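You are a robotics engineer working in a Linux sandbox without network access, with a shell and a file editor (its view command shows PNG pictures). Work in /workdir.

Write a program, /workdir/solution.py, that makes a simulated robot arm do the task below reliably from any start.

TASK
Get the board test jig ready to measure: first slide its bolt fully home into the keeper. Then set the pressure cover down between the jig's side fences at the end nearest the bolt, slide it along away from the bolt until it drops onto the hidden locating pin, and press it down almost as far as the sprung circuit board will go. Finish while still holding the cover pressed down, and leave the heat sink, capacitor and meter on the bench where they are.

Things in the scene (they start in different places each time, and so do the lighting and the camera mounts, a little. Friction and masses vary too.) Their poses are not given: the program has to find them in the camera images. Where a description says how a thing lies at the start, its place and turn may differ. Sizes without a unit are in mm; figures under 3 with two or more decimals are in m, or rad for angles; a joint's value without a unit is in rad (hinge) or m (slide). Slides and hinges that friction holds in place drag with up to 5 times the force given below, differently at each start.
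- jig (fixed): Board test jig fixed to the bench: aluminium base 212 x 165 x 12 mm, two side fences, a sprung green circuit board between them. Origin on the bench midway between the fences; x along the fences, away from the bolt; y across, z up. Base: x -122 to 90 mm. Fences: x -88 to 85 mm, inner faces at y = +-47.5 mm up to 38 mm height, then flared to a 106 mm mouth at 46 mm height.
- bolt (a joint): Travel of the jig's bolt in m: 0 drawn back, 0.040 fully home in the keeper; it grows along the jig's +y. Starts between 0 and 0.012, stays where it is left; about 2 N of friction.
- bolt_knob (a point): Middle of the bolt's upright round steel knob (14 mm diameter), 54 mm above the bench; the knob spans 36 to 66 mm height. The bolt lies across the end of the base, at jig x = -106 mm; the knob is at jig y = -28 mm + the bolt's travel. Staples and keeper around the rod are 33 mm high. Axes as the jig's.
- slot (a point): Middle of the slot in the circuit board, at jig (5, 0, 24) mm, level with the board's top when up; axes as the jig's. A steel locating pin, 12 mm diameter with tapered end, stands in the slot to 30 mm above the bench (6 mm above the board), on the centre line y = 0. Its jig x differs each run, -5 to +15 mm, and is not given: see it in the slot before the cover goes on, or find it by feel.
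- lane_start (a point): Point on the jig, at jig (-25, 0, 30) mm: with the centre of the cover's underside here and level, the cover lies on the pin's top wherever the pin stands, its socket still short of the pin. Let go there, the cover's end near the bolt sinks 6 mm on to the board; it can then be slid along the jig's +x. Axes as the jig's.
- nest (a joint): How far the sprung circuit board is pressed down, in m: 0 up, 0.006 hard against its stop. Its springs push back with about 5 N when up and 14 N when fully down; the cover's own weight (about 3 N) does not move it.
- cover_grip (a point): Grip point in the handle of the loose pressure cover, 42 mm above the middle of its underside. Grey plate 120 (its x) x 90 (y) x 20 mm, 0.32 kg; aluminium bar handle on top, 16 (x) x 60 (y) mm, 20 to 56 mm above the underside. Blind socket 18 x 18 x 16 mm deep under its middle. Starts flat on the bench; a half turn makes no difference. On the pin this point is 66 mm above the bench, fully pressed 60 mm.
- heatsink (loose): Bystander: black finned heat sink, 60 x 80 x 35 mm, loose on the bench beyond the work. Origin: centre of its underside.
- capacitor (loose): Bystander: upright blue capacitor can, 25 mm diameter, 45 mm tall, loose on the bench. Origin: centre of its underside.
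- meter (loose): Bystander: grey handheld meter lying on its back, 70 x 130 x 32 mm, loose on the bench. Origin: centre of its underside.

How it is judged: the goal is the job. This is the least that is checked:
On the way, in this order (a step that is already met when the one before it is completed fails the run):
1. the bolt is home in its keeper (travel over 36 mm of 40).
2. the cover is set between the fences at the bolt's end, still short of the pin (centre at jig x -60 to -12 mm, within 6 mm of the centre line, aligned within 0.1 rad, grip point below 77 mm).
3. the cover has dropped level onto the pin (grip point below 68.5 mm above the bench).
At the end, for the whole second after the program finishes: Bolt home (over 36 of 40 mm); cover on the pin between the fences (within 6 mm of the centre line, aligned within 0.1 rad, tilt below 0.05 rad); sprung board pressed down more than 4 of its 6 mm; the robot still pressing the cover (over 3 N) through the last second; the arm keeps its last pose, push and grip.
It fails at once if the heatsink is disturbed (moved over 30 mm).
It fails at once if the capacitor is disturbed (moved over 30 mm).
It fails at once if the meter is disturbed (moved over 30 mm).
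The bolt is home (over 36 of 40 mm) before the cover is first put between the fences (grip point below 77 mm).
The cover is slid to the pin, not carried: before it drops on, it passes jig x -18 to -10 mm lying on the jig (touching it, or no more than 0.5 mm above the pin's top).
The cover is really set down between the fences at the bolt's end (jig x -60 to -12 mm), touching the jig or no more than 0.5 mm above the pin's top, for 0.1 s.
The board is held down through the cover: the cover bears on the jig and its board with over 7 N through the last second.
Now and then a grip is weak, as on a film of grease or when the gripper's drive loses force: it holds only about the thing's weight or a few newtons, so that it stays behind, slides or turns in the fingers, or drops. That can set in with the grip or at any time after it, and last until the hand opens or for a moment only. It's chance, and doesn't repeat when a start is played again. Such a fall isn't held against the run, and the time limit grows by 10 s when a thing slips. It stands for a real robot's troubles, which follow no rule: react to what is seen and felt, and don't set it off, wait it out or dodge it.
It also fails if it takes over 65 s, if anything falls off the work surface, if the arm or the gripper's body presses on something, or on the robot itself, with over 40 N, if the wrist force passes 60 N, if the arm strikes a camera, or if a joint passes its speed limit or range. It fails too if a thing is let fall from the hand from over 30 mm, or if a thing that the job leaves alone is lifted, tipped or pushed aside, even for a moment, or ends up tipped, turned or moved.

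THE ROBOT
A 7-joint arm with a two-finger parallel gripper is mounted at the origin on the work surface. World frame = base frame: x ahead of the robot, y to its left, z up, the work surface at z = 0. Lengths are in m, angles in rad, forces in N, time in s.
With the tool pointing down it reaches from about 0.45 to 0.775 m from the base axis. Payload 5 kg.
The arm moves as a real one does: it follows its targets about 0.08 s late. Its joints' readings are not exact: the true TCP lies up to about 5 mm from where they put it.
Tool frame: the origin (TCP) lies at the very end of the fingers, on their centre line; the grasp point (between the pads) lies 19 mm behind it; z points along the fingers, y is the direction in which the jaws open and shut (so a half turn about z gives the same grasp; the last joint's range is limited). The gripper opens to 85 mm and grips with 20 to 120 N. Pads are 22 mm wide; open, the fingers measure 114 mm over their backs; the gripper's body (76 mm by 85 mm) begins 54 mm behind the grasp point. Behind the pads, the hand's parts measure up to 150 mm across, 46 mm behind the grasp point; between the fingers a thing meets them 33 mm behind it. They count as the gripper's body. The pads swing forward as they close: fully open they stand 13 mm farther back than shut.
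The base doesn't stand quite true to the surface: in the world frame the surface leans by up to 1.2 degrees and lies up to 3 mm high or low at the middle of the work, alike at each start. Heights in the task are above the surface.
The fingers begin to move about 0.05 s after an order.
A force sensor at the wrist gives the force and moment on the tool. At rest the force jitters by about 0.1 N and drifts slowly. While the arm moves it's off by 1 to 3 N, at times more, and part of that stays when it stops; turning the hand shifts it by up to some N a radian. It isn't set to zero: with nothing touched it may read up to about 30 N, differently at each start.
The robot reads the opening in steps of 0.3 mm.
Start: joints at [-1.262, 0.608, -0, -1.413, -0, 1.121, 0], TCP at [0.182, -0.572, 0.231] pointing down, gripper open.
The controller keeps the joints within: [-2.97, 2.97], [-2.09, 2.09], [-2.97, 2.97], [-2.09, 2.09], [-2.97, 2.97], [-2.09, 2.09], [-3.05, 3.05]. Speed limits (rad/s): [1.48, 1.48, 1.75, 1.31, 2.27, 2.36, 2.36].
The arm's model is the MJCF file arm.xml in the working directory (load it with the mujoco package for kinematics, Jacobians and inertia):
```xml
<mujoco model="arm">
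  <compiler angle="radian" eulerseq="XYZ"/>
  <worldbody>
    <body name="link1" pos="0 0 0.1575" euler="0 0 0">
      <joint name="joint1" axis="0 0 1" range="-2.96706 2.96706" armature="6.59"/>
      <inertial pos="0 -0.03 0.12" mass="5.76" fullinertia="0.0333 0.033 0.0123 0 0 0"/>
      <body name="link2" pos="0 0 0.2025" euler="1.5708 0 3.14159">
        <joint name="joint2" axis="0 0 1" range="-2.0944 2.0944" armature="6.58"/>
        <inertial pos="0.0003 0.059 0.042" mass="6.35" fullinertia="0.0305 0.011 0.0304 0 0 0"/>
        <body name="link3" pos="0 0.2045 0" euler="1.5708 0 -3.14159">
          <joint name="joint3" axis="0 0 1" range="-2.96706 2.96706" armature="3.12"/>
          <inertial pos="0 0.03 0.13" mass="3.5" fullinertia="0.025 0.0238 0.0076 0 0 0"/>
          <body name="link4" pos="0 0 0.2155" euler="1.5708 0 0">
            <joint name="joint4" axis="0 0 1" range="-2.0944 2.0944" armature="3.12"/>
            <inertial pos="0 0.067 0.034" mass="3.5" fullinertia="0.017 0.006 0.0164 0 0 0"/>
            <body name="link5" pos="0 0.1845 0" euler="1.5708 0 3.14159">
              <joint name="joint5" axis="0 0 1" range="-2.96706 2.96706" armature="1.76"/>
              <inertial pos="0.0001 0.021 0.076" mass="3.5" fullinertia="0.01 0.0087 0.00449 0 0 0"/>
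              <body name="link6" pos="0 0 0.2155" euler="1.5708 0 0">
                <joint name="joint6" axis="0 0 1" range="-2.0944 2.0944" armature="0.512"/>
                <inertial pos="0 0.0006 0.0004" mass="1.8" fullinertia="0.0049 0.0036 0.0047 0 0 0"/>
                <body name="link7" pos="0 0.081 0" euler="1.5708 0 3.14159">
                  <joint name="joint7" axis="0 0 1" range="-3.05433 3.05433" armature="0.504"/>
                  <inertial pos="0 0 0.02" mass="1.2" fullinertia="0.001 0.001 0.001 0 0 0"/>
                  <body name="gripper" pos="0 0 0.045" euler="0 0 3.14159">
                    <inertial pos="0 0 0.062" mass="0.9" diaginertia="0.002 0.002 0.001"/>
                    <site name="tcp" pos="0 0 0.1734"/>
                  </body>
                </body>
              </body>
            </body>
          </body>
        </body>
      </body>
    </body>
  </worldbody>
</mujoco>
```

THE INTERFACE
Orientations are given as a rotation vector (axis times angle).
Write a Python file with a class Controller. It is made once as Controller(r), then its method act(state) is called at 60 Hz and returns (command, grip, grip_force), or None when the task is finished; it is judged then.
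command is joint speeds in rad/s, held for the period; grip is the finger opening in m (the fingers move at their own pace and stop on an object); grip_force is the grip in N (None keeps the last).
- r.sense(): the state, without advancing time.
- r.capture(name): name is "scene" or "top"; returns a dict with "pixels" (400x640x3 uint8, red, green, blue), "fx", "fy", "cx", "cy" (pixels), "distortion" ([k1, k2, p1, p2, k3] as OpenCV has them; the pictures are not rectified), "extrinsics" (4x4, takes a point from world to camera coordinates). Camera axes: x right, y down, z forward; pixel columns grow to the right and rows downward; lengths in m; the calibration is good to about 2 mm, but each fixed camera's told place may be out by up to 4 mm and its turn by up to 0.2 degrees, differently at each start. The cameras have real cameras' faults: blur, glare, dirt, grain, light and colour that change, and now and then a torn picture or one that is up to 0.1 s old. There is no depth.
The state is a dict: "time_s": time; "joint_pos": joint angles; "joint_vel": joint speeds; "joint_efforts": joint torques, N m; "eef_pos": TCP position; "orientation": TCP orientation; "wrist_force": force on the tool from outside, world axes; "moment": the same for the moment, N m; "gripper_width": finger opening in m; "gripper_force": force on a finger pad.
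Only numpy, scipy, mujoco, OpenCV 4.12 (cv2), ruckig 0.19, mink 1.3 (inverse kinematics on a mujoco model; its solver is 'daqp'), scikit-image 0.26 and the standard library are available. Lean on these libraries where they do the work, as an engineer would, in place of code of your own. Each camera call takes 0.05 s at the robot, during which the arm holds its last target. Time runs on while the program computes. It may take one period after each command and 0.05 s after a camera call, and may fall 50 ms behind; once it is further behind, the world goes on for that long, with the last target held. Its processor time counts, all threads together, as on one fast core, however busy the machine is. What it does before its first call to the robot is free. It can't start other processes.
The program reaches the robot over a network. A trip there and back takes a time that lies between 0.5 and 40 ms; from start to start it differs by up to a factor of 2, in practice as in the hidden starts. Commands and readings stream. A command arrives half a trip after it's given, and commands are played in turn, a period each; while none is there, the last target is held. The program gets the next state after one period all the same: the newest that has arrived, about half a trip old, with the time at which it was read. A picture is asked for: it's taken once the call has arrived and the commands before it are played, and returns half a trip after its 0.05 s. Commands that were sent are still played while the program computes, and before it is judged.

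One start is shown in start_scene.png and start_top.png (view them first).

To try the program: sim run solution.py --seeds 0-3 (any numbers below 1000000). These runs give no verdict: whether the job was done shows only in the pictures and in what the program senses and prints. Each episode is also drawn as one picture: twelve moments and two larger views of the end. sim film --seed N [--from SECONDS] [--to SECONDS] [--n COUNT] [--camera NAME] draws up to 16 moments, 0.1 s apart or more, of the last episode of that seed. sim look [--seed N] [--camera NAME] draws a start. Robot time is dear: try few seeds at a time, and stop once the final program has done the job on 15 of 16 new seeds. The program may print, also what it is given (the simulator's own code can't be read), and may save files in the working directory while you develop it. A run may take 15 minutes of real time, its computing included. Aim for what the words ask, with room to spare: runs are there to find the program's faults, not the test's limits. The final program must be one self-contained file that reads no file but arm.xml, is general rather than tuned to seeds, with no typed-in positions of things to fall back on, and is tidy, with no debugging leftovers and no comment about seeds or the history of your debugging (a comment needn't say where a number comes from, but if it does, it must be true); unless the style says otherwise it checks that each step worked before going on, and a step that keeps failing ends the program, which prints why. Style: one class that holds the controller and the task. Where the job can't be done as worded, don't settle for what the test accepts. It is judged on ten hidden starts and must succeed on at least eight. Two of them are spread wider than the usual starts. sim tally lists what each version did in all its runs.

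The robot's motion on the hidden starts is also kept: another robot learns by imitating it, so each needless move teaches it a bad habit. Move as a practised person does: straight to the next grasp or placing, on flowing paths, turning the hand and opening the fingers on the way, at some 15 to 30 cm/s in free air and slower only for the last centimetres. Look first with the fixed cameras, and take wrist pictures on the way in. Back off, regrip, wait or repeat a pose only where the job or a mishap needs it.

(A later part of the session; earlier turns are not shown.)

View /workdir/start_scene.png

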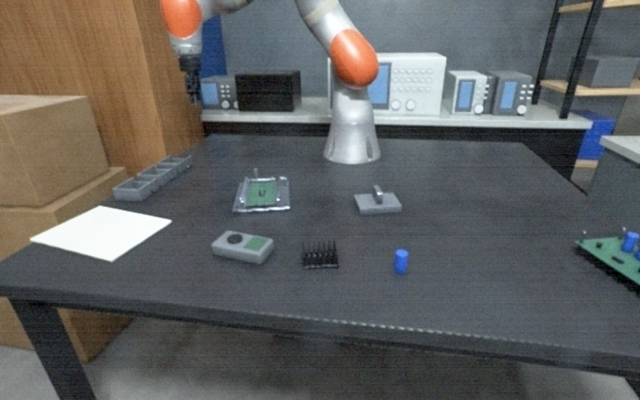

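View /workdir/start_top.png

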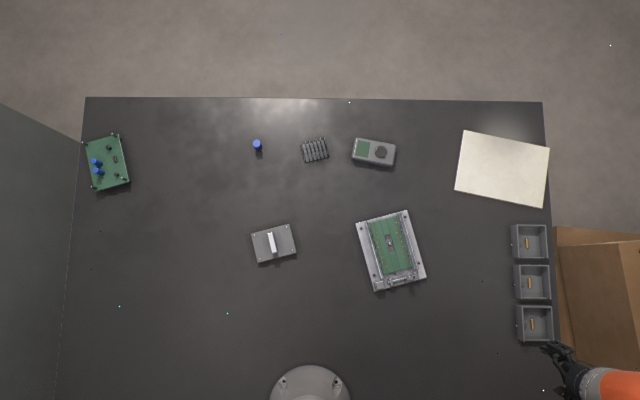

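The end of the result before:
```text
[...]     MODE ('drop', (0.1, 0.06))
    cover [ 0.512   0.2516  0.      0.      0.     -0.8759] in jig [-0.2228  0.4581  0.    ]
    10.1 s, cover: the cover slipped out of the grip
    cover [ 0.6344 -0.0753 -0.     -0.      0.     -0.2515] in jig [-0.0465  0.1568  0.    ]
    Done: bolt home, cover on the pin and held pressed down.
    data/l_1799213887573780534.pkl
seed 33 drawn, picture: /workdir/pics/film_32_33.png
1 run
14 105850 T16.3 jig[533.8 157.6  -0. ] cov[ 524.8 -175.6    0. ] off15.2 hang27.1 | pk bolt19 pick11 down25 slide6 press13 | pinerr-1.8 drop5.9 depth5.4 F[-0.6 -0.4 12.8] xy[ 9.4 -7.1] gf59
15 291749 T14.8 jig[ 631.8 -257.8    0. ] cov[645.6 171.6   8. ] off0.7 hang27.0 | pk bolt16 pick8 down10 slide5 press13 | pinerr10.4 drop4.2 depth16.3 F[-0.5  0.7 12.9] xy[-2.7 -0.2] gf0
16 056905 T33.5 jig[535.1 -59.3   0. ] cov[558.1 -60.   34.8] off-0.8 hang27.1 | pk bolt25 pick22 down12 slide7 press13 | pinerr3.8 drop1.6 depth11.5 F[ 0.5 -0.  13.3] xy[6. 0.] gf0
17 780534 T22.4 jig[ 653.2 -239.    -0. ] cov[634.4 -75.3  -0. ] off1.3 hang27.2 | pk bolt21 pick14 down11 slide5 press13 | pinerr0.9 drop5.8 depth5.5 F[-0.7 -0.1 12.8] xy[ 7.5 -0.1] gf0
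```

```bash
cd /workdir; python pl.py 16 9.5 13 a; python pl.py 16 16 24 b;  python pl.py 16 26 35 c; sim film --seed 33 --from 9.6 --to 11.2 --n 12 --camera scene
```

View /workdir/pics/film_31_32.png

View /workdir/pics/pa.png

View /workdir/pics/pb.png

View /workdir/pics/pc.png

View /workdir/pics/film_32_33.png

```text
picture: /workdir/pics/part_1_33.png
```

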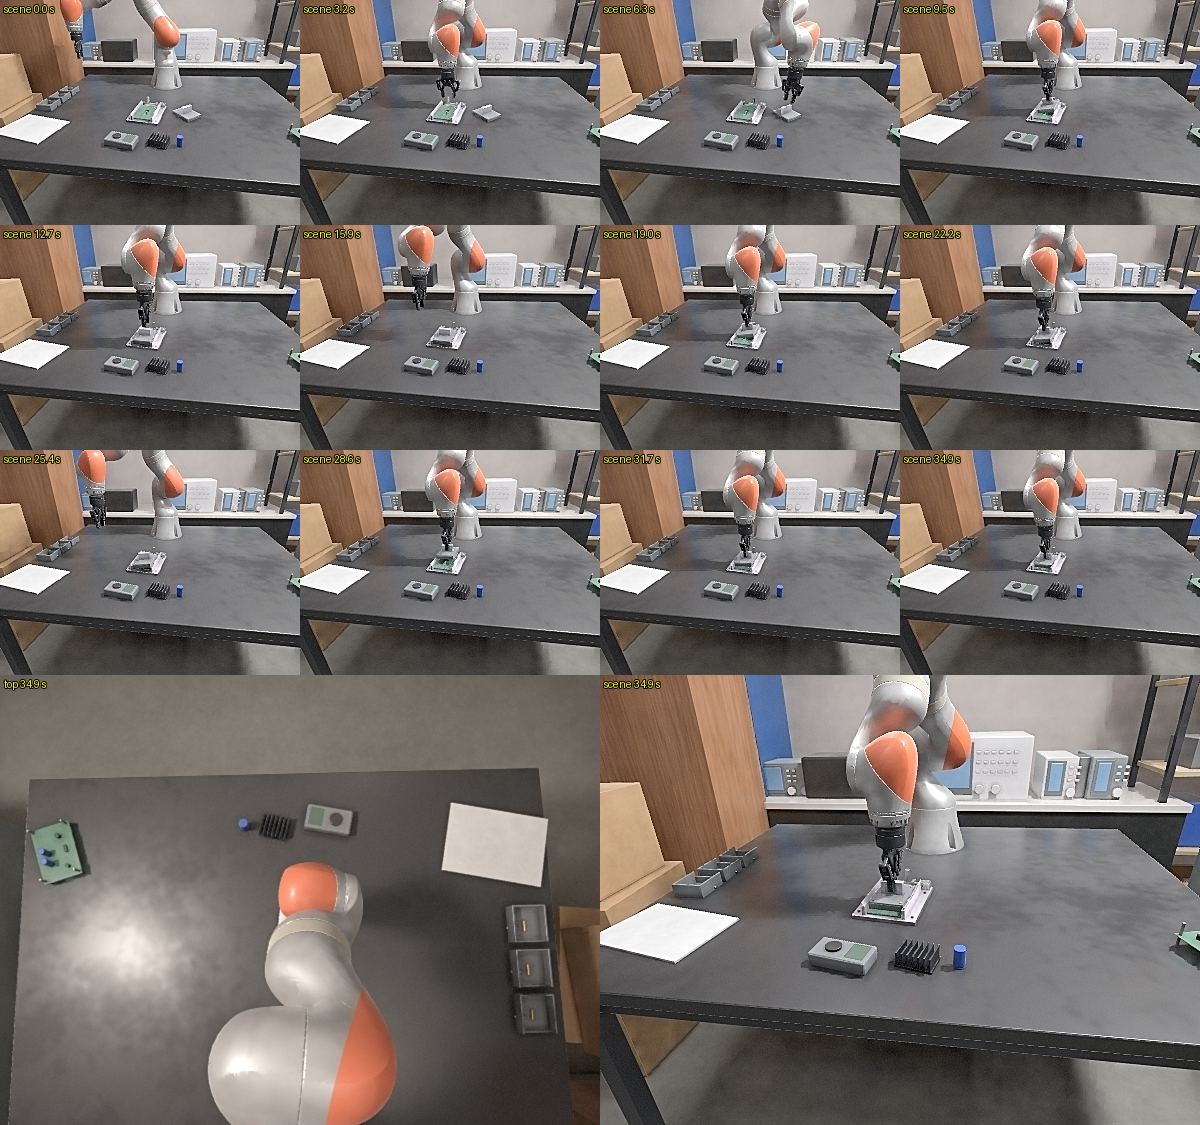

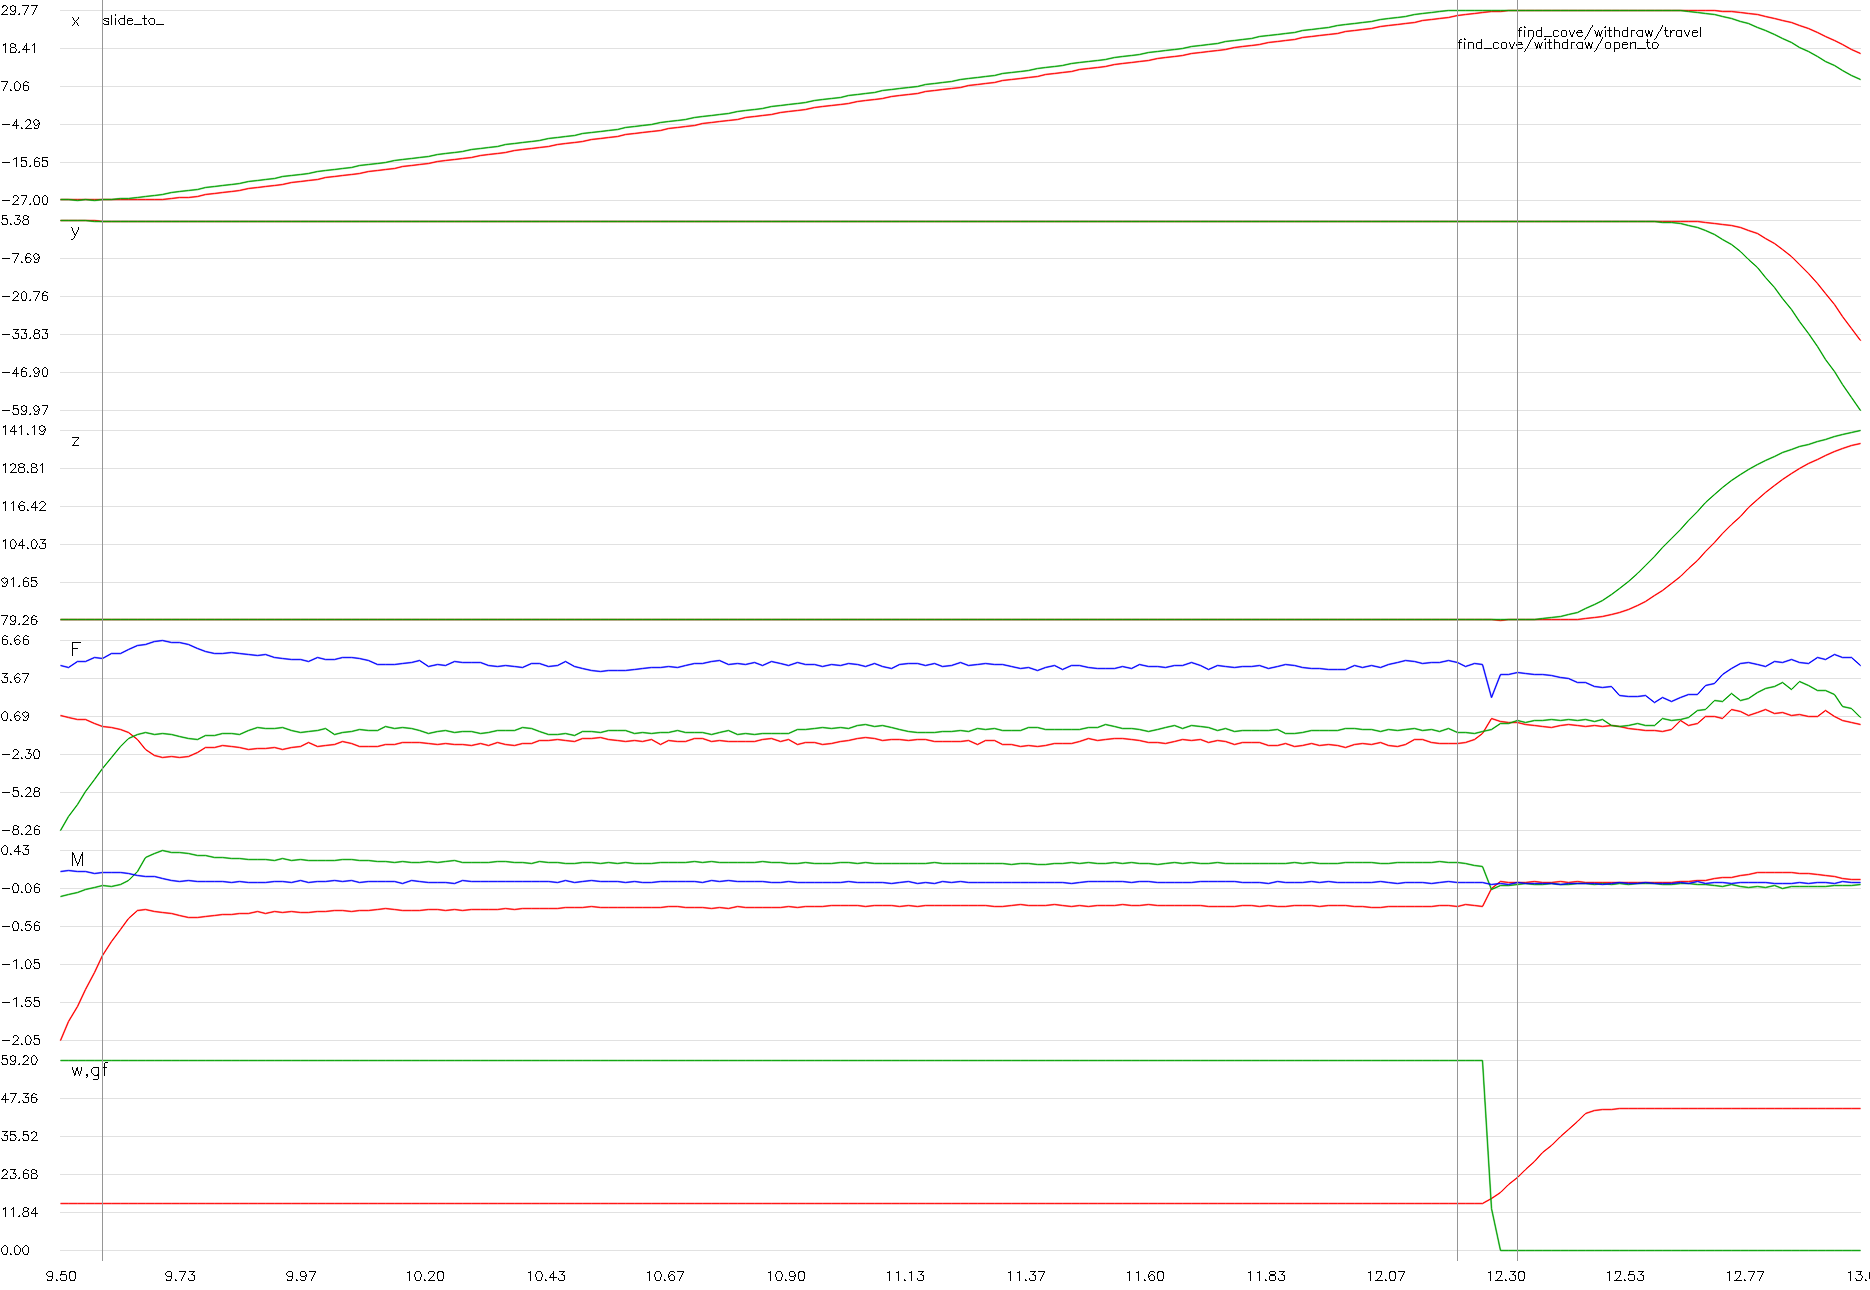

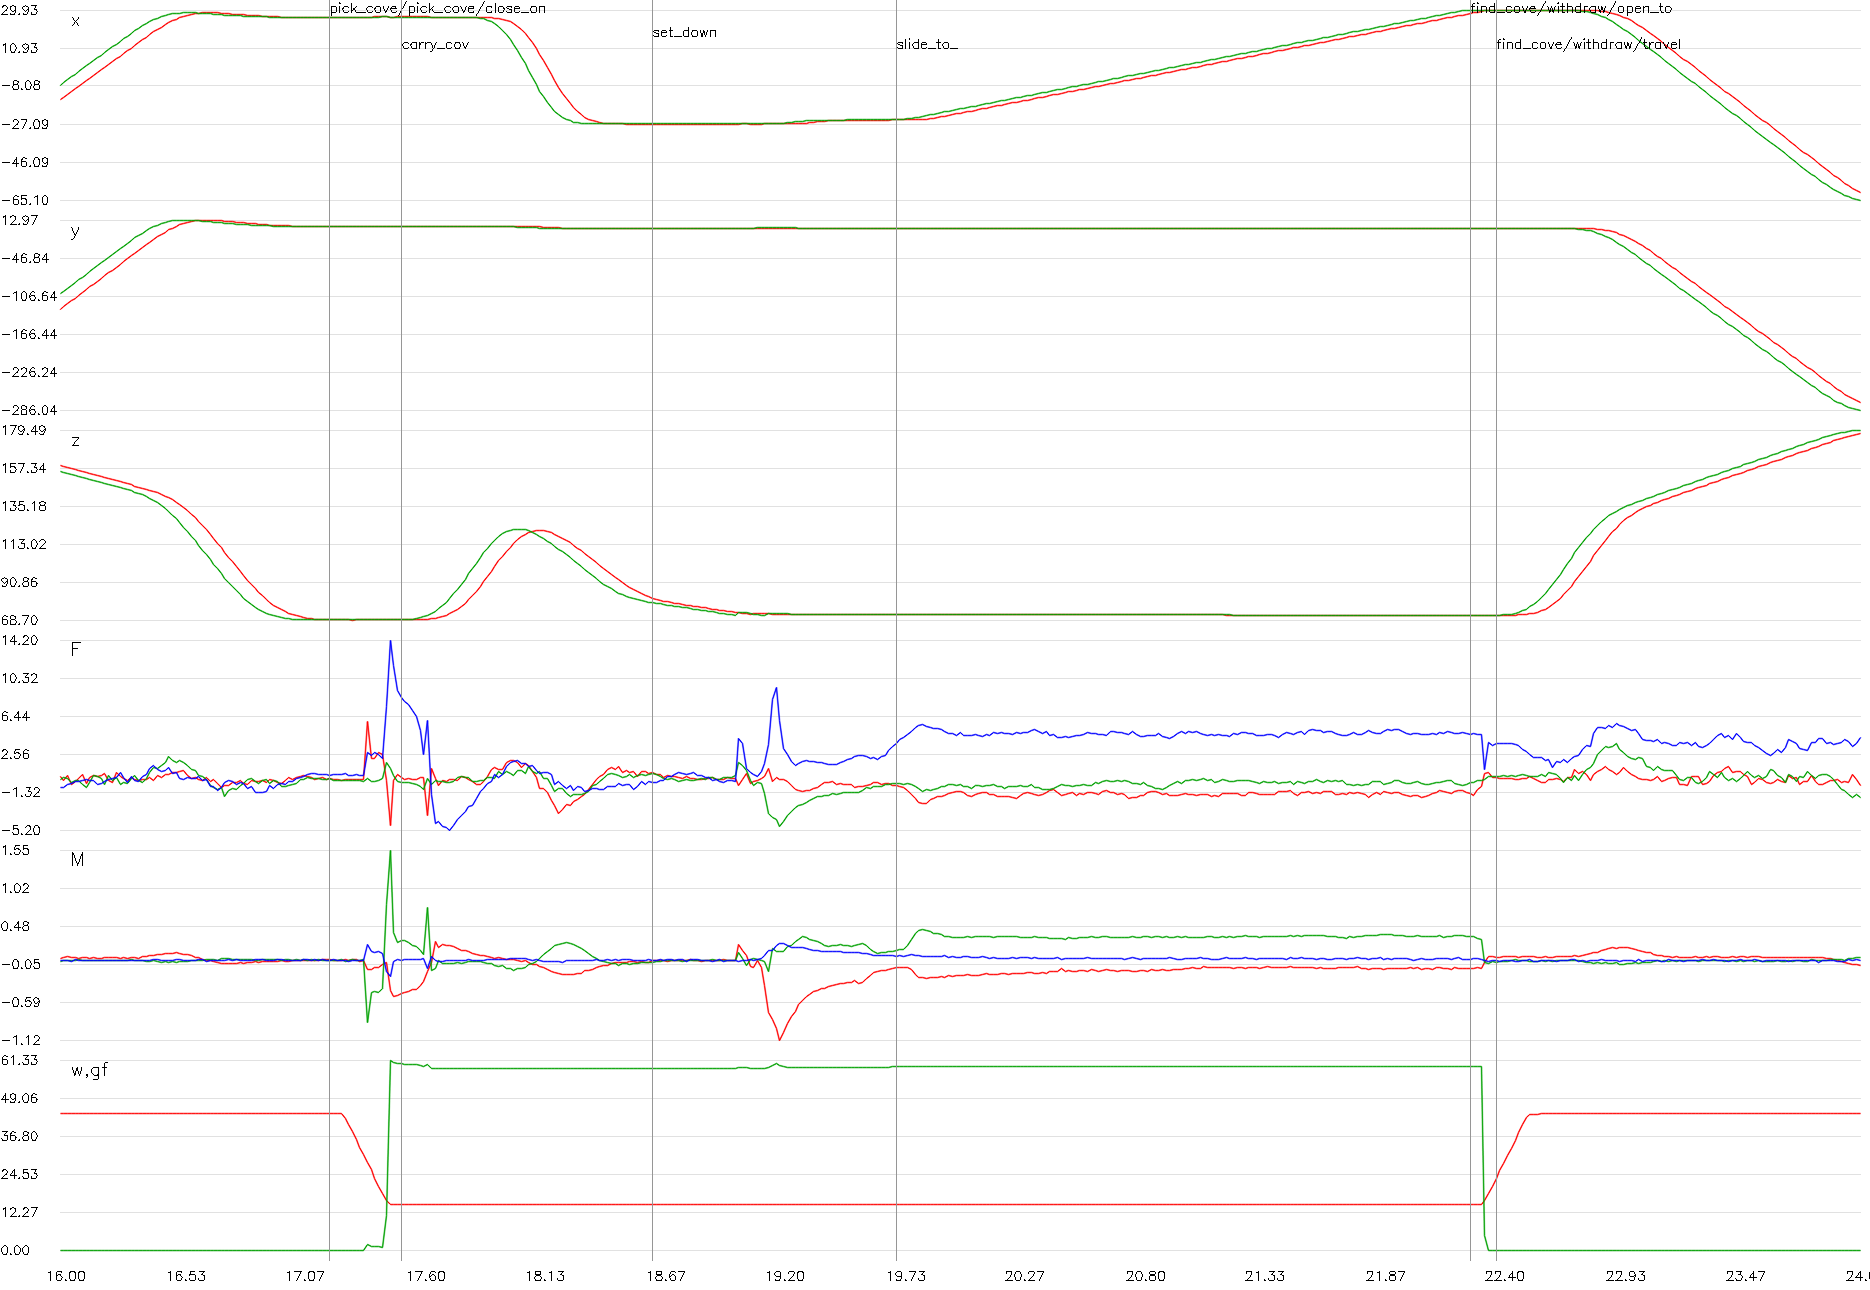

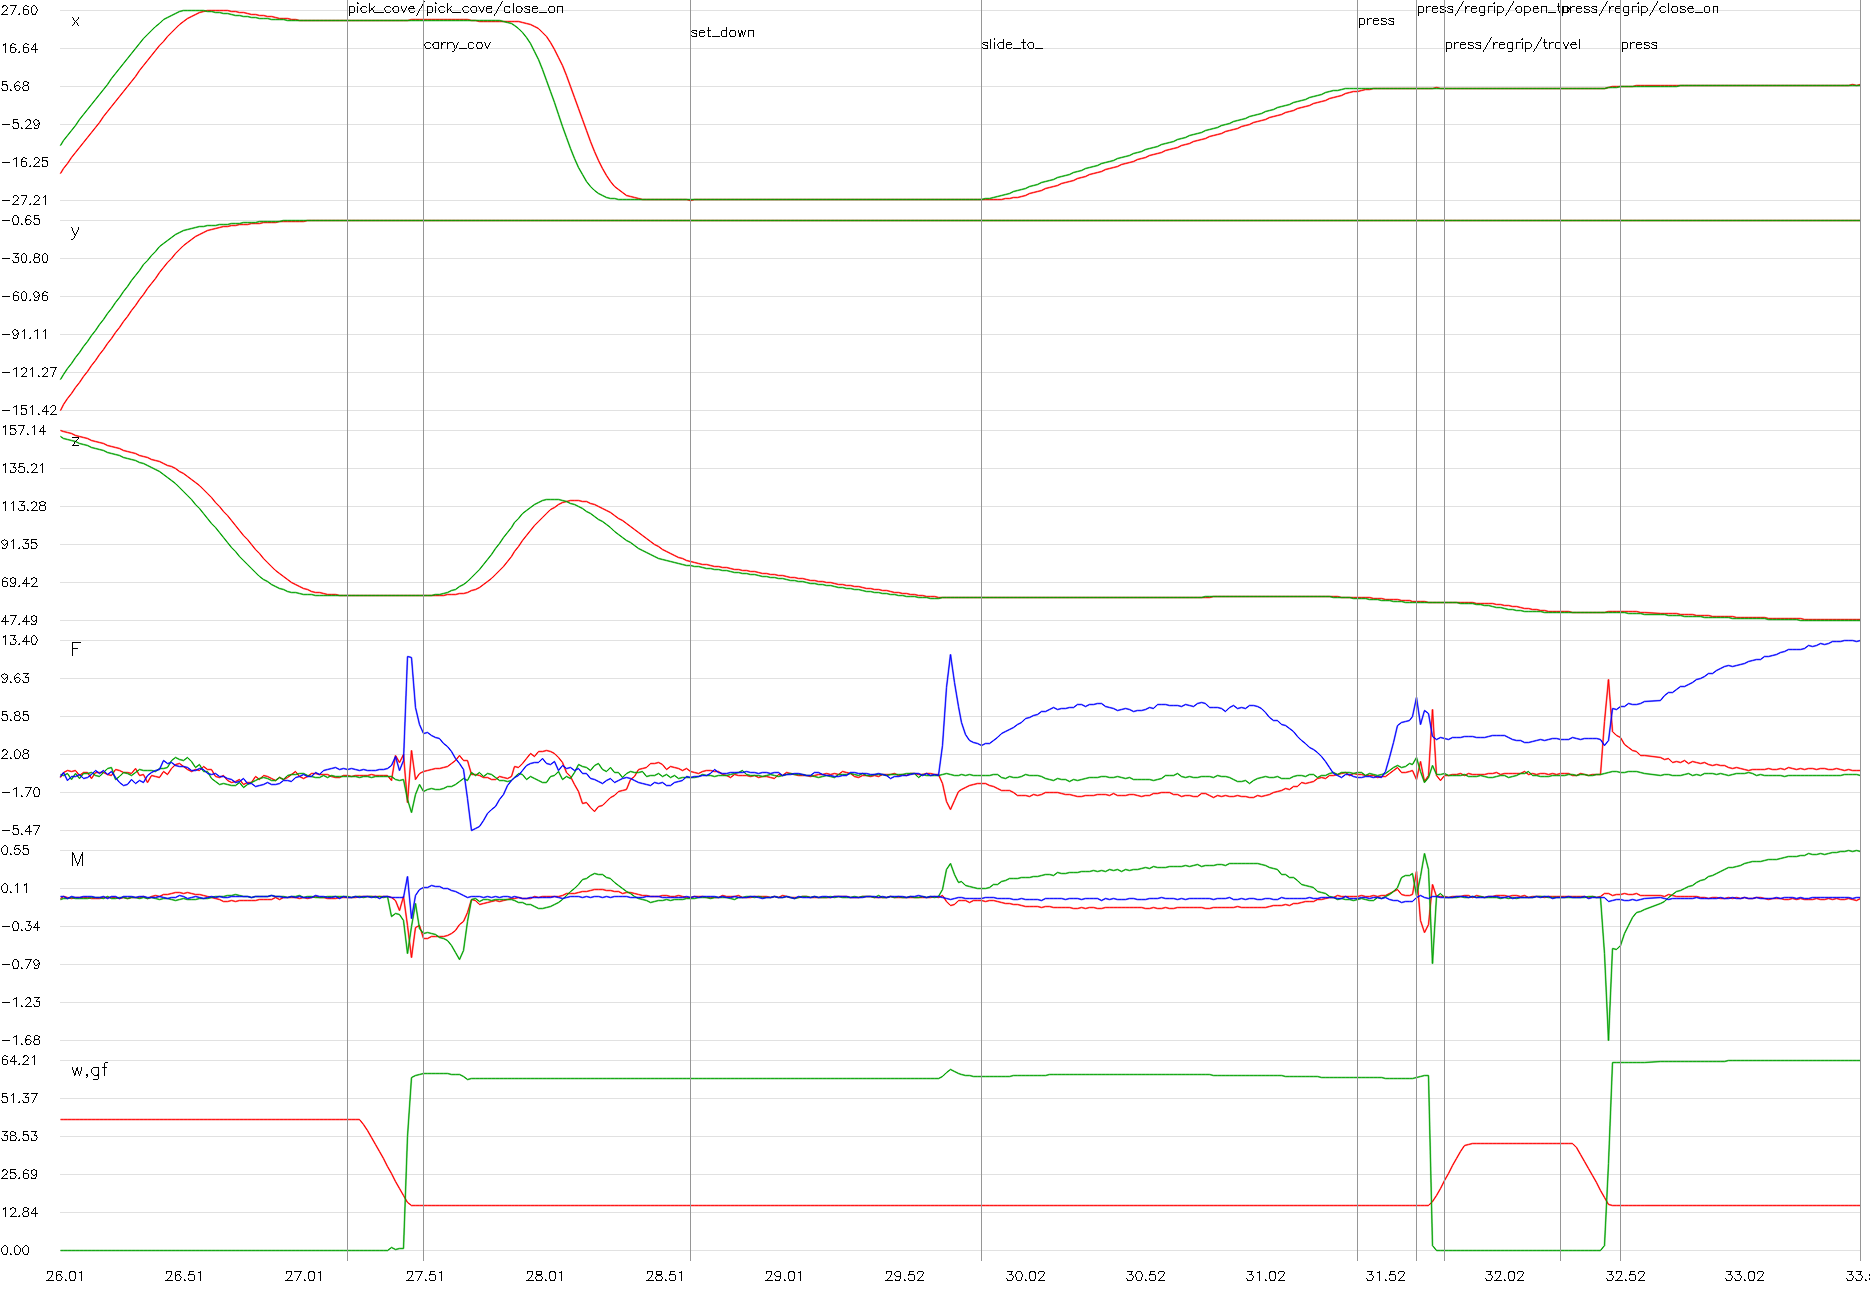

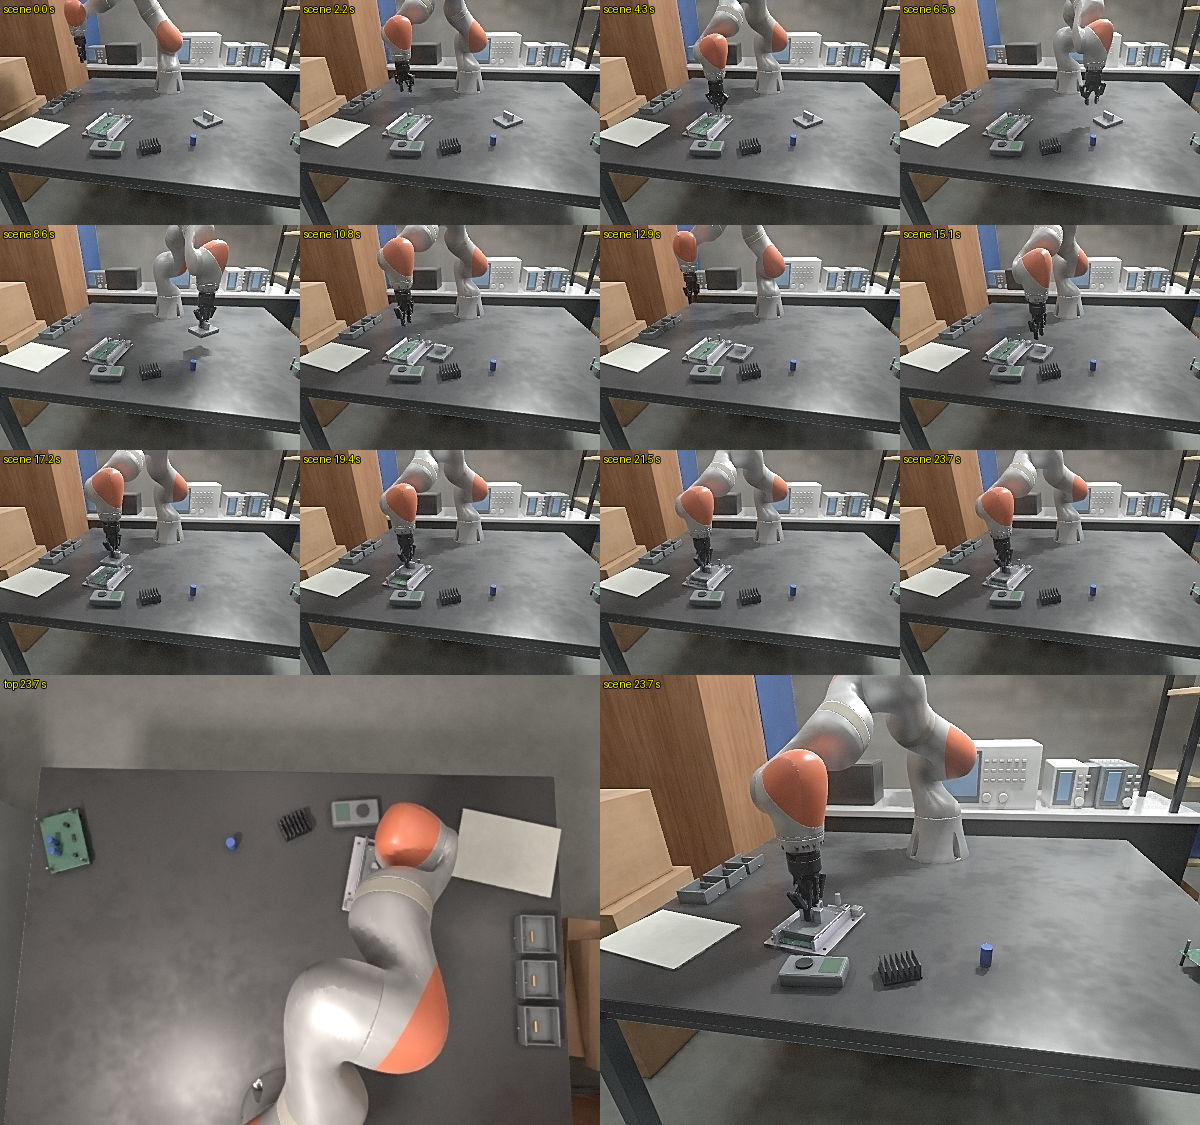

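```bash
cd /workdir; cat > t3.py <<'E'
import pickle,glob,sys,time,numpy as np,cv2,solution as S
np.set_printoptions(precision=4,suppress=True,linewidth=170)
fs=sorted(glob.glob('data/l_*')); tiles=[]
class R:
    def sense(s): return d['log'][0]
for i in map(int,sys.argv[1:]):
    d=pickle.load(open(fs[i],'rb'))
    for k in range(1,len(d['shots'])):
        c=S.Controller(R()); c.look=lambda:[dict(v,shift=np.zeros(2)) for v in d['shots'][0]]; c.survey()
        V=d['shots'][k]; c.look=lambda:V; t=time.time()
        try: c.locate_fallen_cover(c.jig[:2]+[0,0])
        except RuntimeError as e: print(e); continue
        print(i,k,c.in_jig(c.cover[:3]),c.jig_axes()[:2,:2]@c.cover[3:5],c.cover[5]-c.jig[5],time.time()-t)
        a,b,_=c.pieces(S.COVER_OUTLINE,.2); row=[]
        for v in V:
            m=c.project(v,c.cover[:3]+[0,0,.02]).astype(int)-40
            im=cv2.resize(v['pixels'][m[1]:m[1]+80,m[0]:m[0]+80,::-1],(400,400),interpolation=cv2.INTER_CUBIC); im2=im.copy()
            for p,q in zip(*[((c.project(v,c.place(c.cover,x))-m+.5)*5).astype(int) for x in(a,b)]): cv2.line(im2,p,q,(0,0,255))
            row+=[im,im2]
        tiles.append(np.hstack(row))
cv2.imwrite('pics/z.png',np.vstack(tiles))
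E
python t3.py 16 17; python pl.py 17 7.5 11 a
```

View /workdir/pics/z.png

View /workdir/pics/pa.png

```text
16 1 [ 0.025  -0.0017  0.0423] [-0.203   0.0476] -0.005212045876076946 0.7714791297912598
16 2 [0.0229 0.0021 0.0348] [0.0895 0.0618] -0.00970469378624679 0.7660534381866455
17 1 [-0.0465  0.1581  0.    ] [0. 0.] -0.08016515971440258 0.7675454616546631
```

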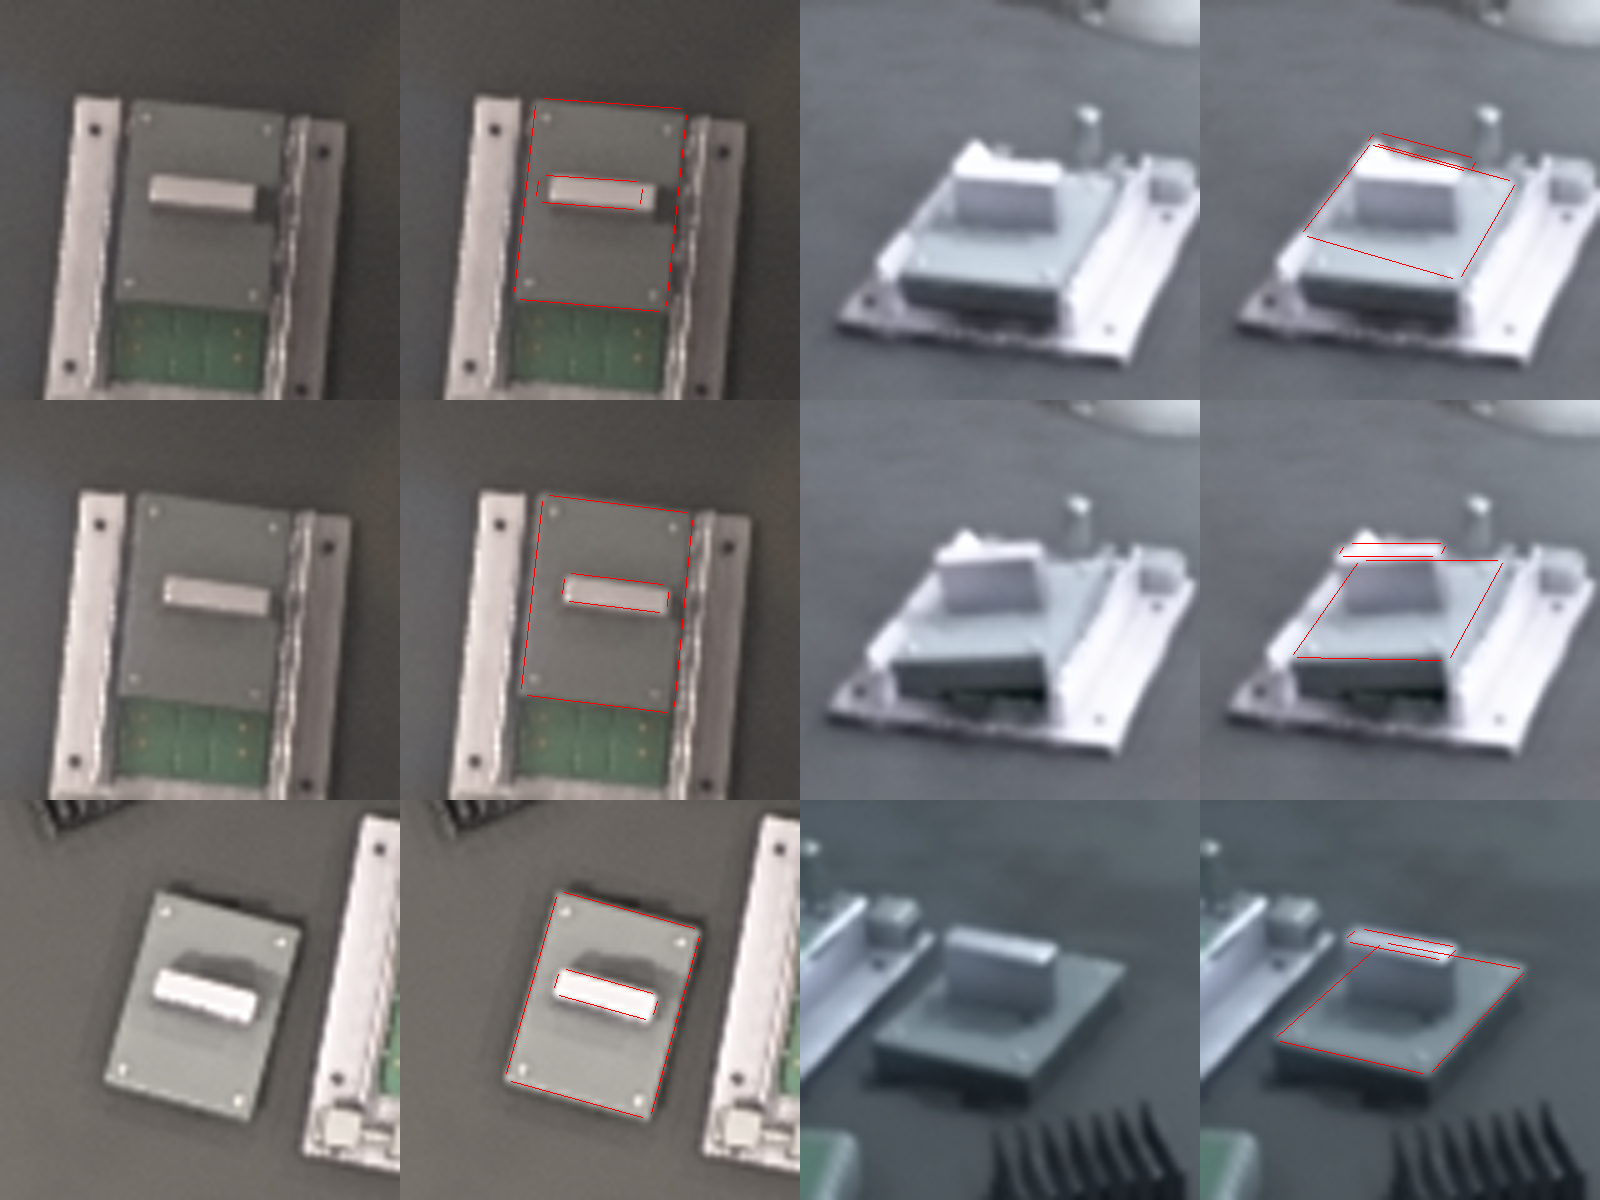

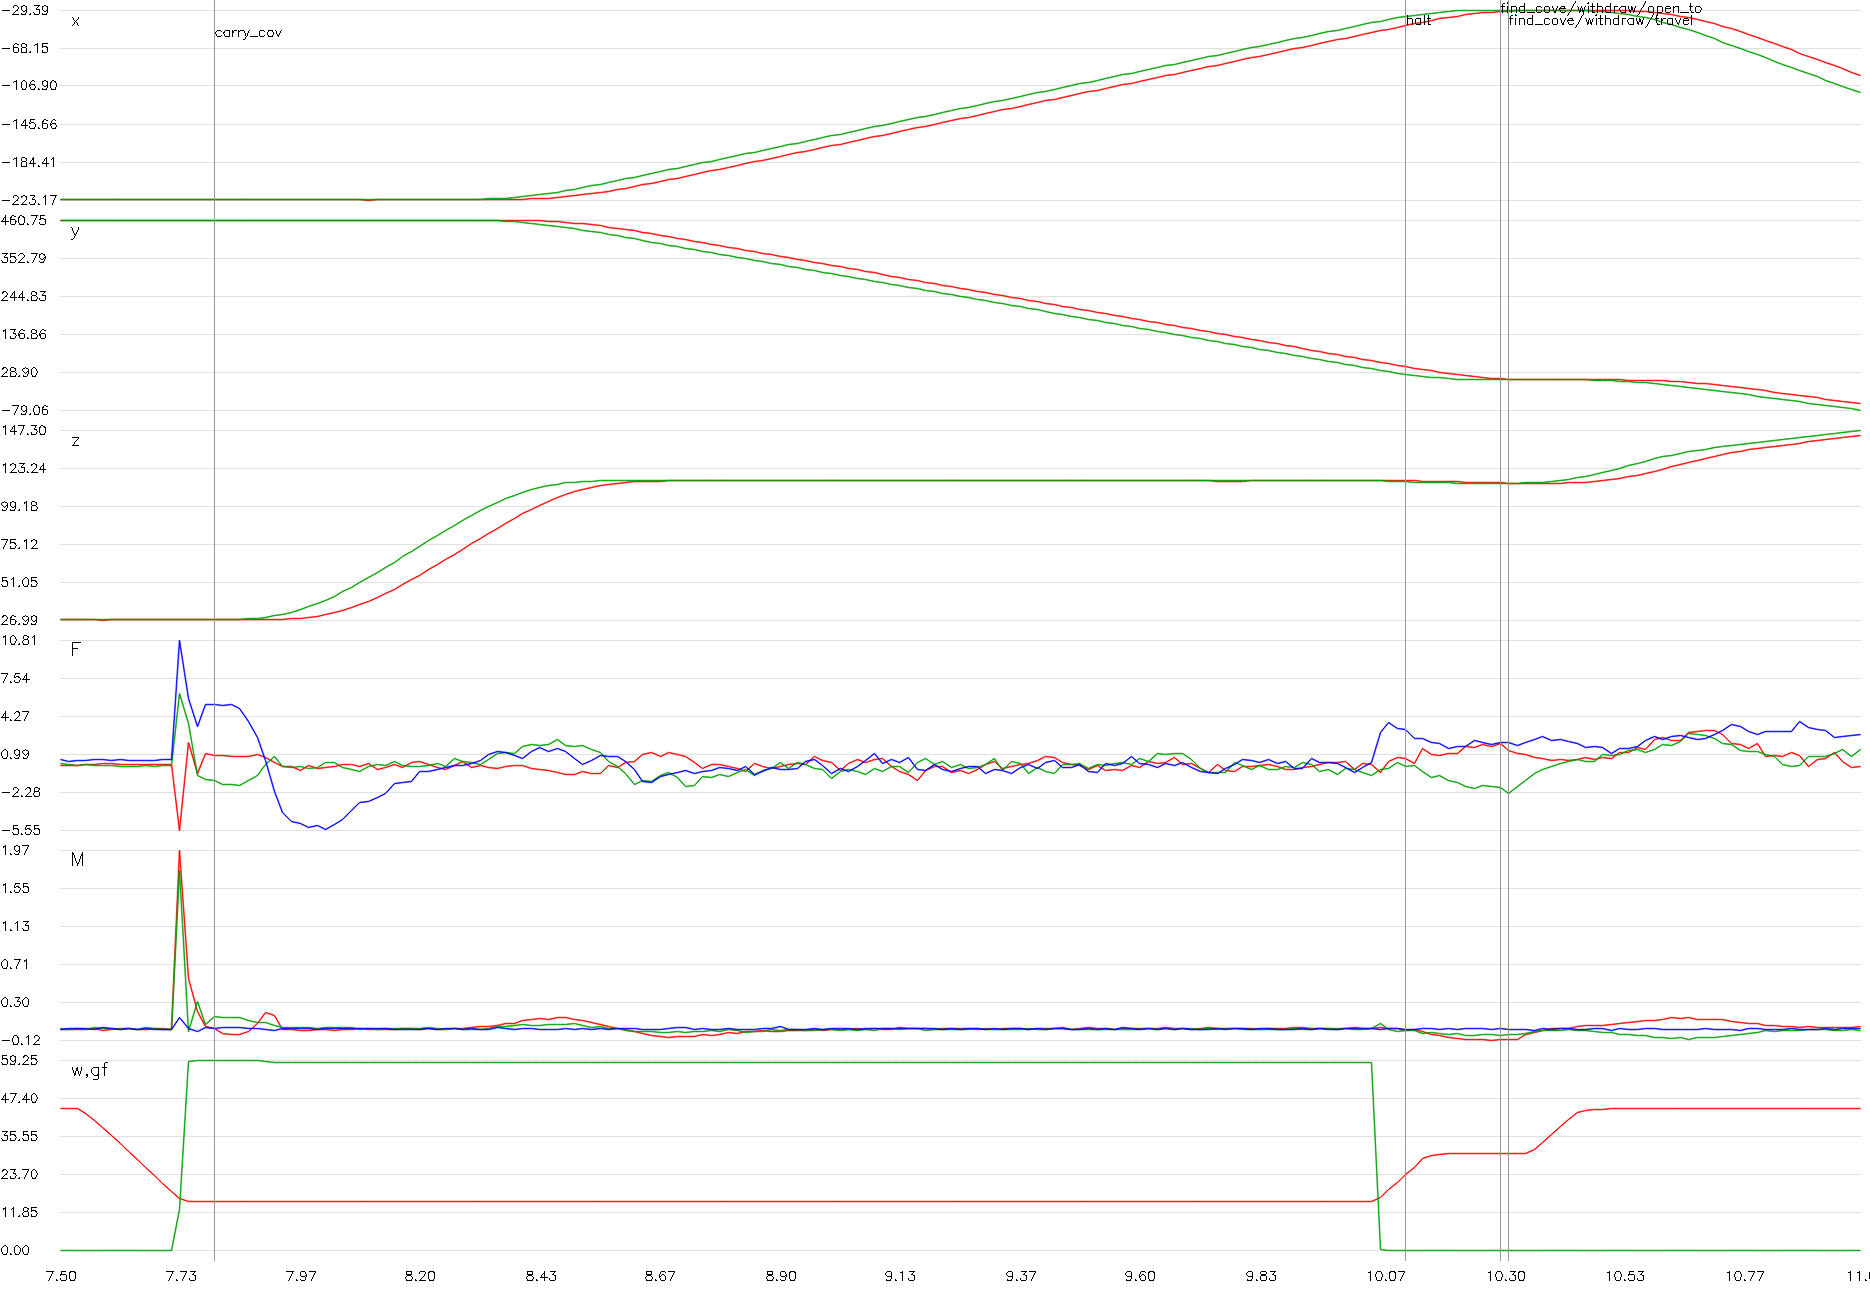

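```bash
cd /workdir; cat > t4.py <<'E'
import pickle,glob,sys,time,numpy as np,cv2,solution as S
np.set_printoptions(precision=3,suppress=True,linewidth=170)
fs=sorted(glob.glob('data/l_*'))
class R:
    def sense(s): return d['log'][0]
d=pickle.load(open(fs[16],'rb')); de=S.differential_evolution
for k in (1,2):
    c=S.Controller(R()); c.jig=d['jig']; V=d['shots'][k]
    g=c.search(V[:1],S.COVER_OUTLINE,np.radians(np.arange(-90,90,5)),.03,1,c.jig[:2])[0][0]
    for kw in (dict(),dict(strategy='rand1bin',maxiter=150,popsize=20),dict(strategy='randtobest1bin',maxiter=80,popsize=40,recombination=.9)):
      for sd in (0,1,2):
        S.differential_evolution=lambda *a,**k:de(*a,**{**k,**kw,'seed':sd}); t=time.time()
        p,s=c.search_tilted(V,g); f=c.fit(V,S.COVER_OUTLINE,p,S.ANYHOW)[0]; print(k,p,round(s,3),f,round(time.time()-t,2))
E
python t4.py
```

```text
1 [ 0.556 -0.066  0.032 -0.072  0.183 -0.099] 0.767 [ 0.558 -0.062  0.033 -0.016  0.143 -0.13 ] 0.13
1 [ 0.559 -0.066  0.042 -0.184  0.045 -0.139] 0.77 [ 0.56  -0.064  0.042 -0.195  0.071 -0.129] 0.12
1 [ 0.559 -0.066  0.042 -0.186  0.045 -0.138] 0.77 [ 0.56  -0.064  0.042 -0.196  0.071 -0.127] 0.12
1 [ 0.559 -0.066  0.042 -0.183  0.046 -0.139] 0.77 [ 0.56  -0.064  0.042 -0.197  0.071 -0.126] 0.24
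1 [ 0.559 -0.066  0.041 -0.185  0.049 -0.137] 0.77 [ 0.56  -0.064  0.042 -0.192  0.072 -0.133] 0.24
1 [ 0.559 -0.066  0.041 -0.183  0.048 -0.138] 0.77 [ 0.56  -0.064  0.042 -0.197  0.071 -0.126] 0.24
1 [ 0.559 -0.067  0.041 -0.186  0.048 -0.139] 0.77 [ 0.56  -0.064  0.042 -0.196  0.072 -0.129] 0.26
1 [ 0.559 -0.066  0.042 -0.184  0.046 -0.137] 0.77 [ 0.56  -0.064  0.042 -0.198  0.071 -0.126] 0.25
1 [ 0.559 -0.066  0.042 -0.184  0.05  -0.14 ] 0.77 [ 0.56  -0.064  0.042 -0.194  0.071 -0.128] 0.25
2 [ 0.557 -0.06   0.033  0.083  0.063 -0.142] 0.767 [ 0.558 -0.06   0.035  0.097  0.05  -0.134] 0.12
2 [ 0.557 -0.06   0.033  0.082  0.065 -0.141] 0.767 [ 0.558 -0.06   0.035  0.096  0.05  -0.133] 0.12
2 [ 0.557 -0.06   0.033  0.083  0.064 -0.142] 0.767 [ 0.558 -0.06   0.035  0.097  0.05  -0.133] 0.12
2 [ 0.557 -0.06   0.033  0.081  0.062 -0.142] 0.767 [ 0.558 -0.06   0.035  0.097  0.05  -0.133] 0.24
2 [ 0.557 -0.06   0.033  0.084  0.062 -0.142] 0.767 [ 0.558 -0.06   0.035  0.097  0.05  -0.133] 0.23
2 [ 0.557 -0.06   0.033  0.081  0.063 -0.141] 0.767 [ 0.558 -0.06   0.035  0.097  0.05  -0.133] 0.24
2 [ 0.557 -0.06   0.033  0.083  0.063 -0.142] 0.768 [ 0.558 -0.06   0.035  0.097  0.05  -0.133] 0.25
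2 [ 0.557 -0.06   0.033  0.084  0.063 -0.142] 0.768 [ 0.558 -0.06   0.035  0.097  0.05  -0.133] 0.26
2 [ 0.557 -0.06   0.033  0.083  0.063 -0.142] 0.768 [ 0.558 -0.06   0.035  0.097  0.05  -0.133] 0.26
```

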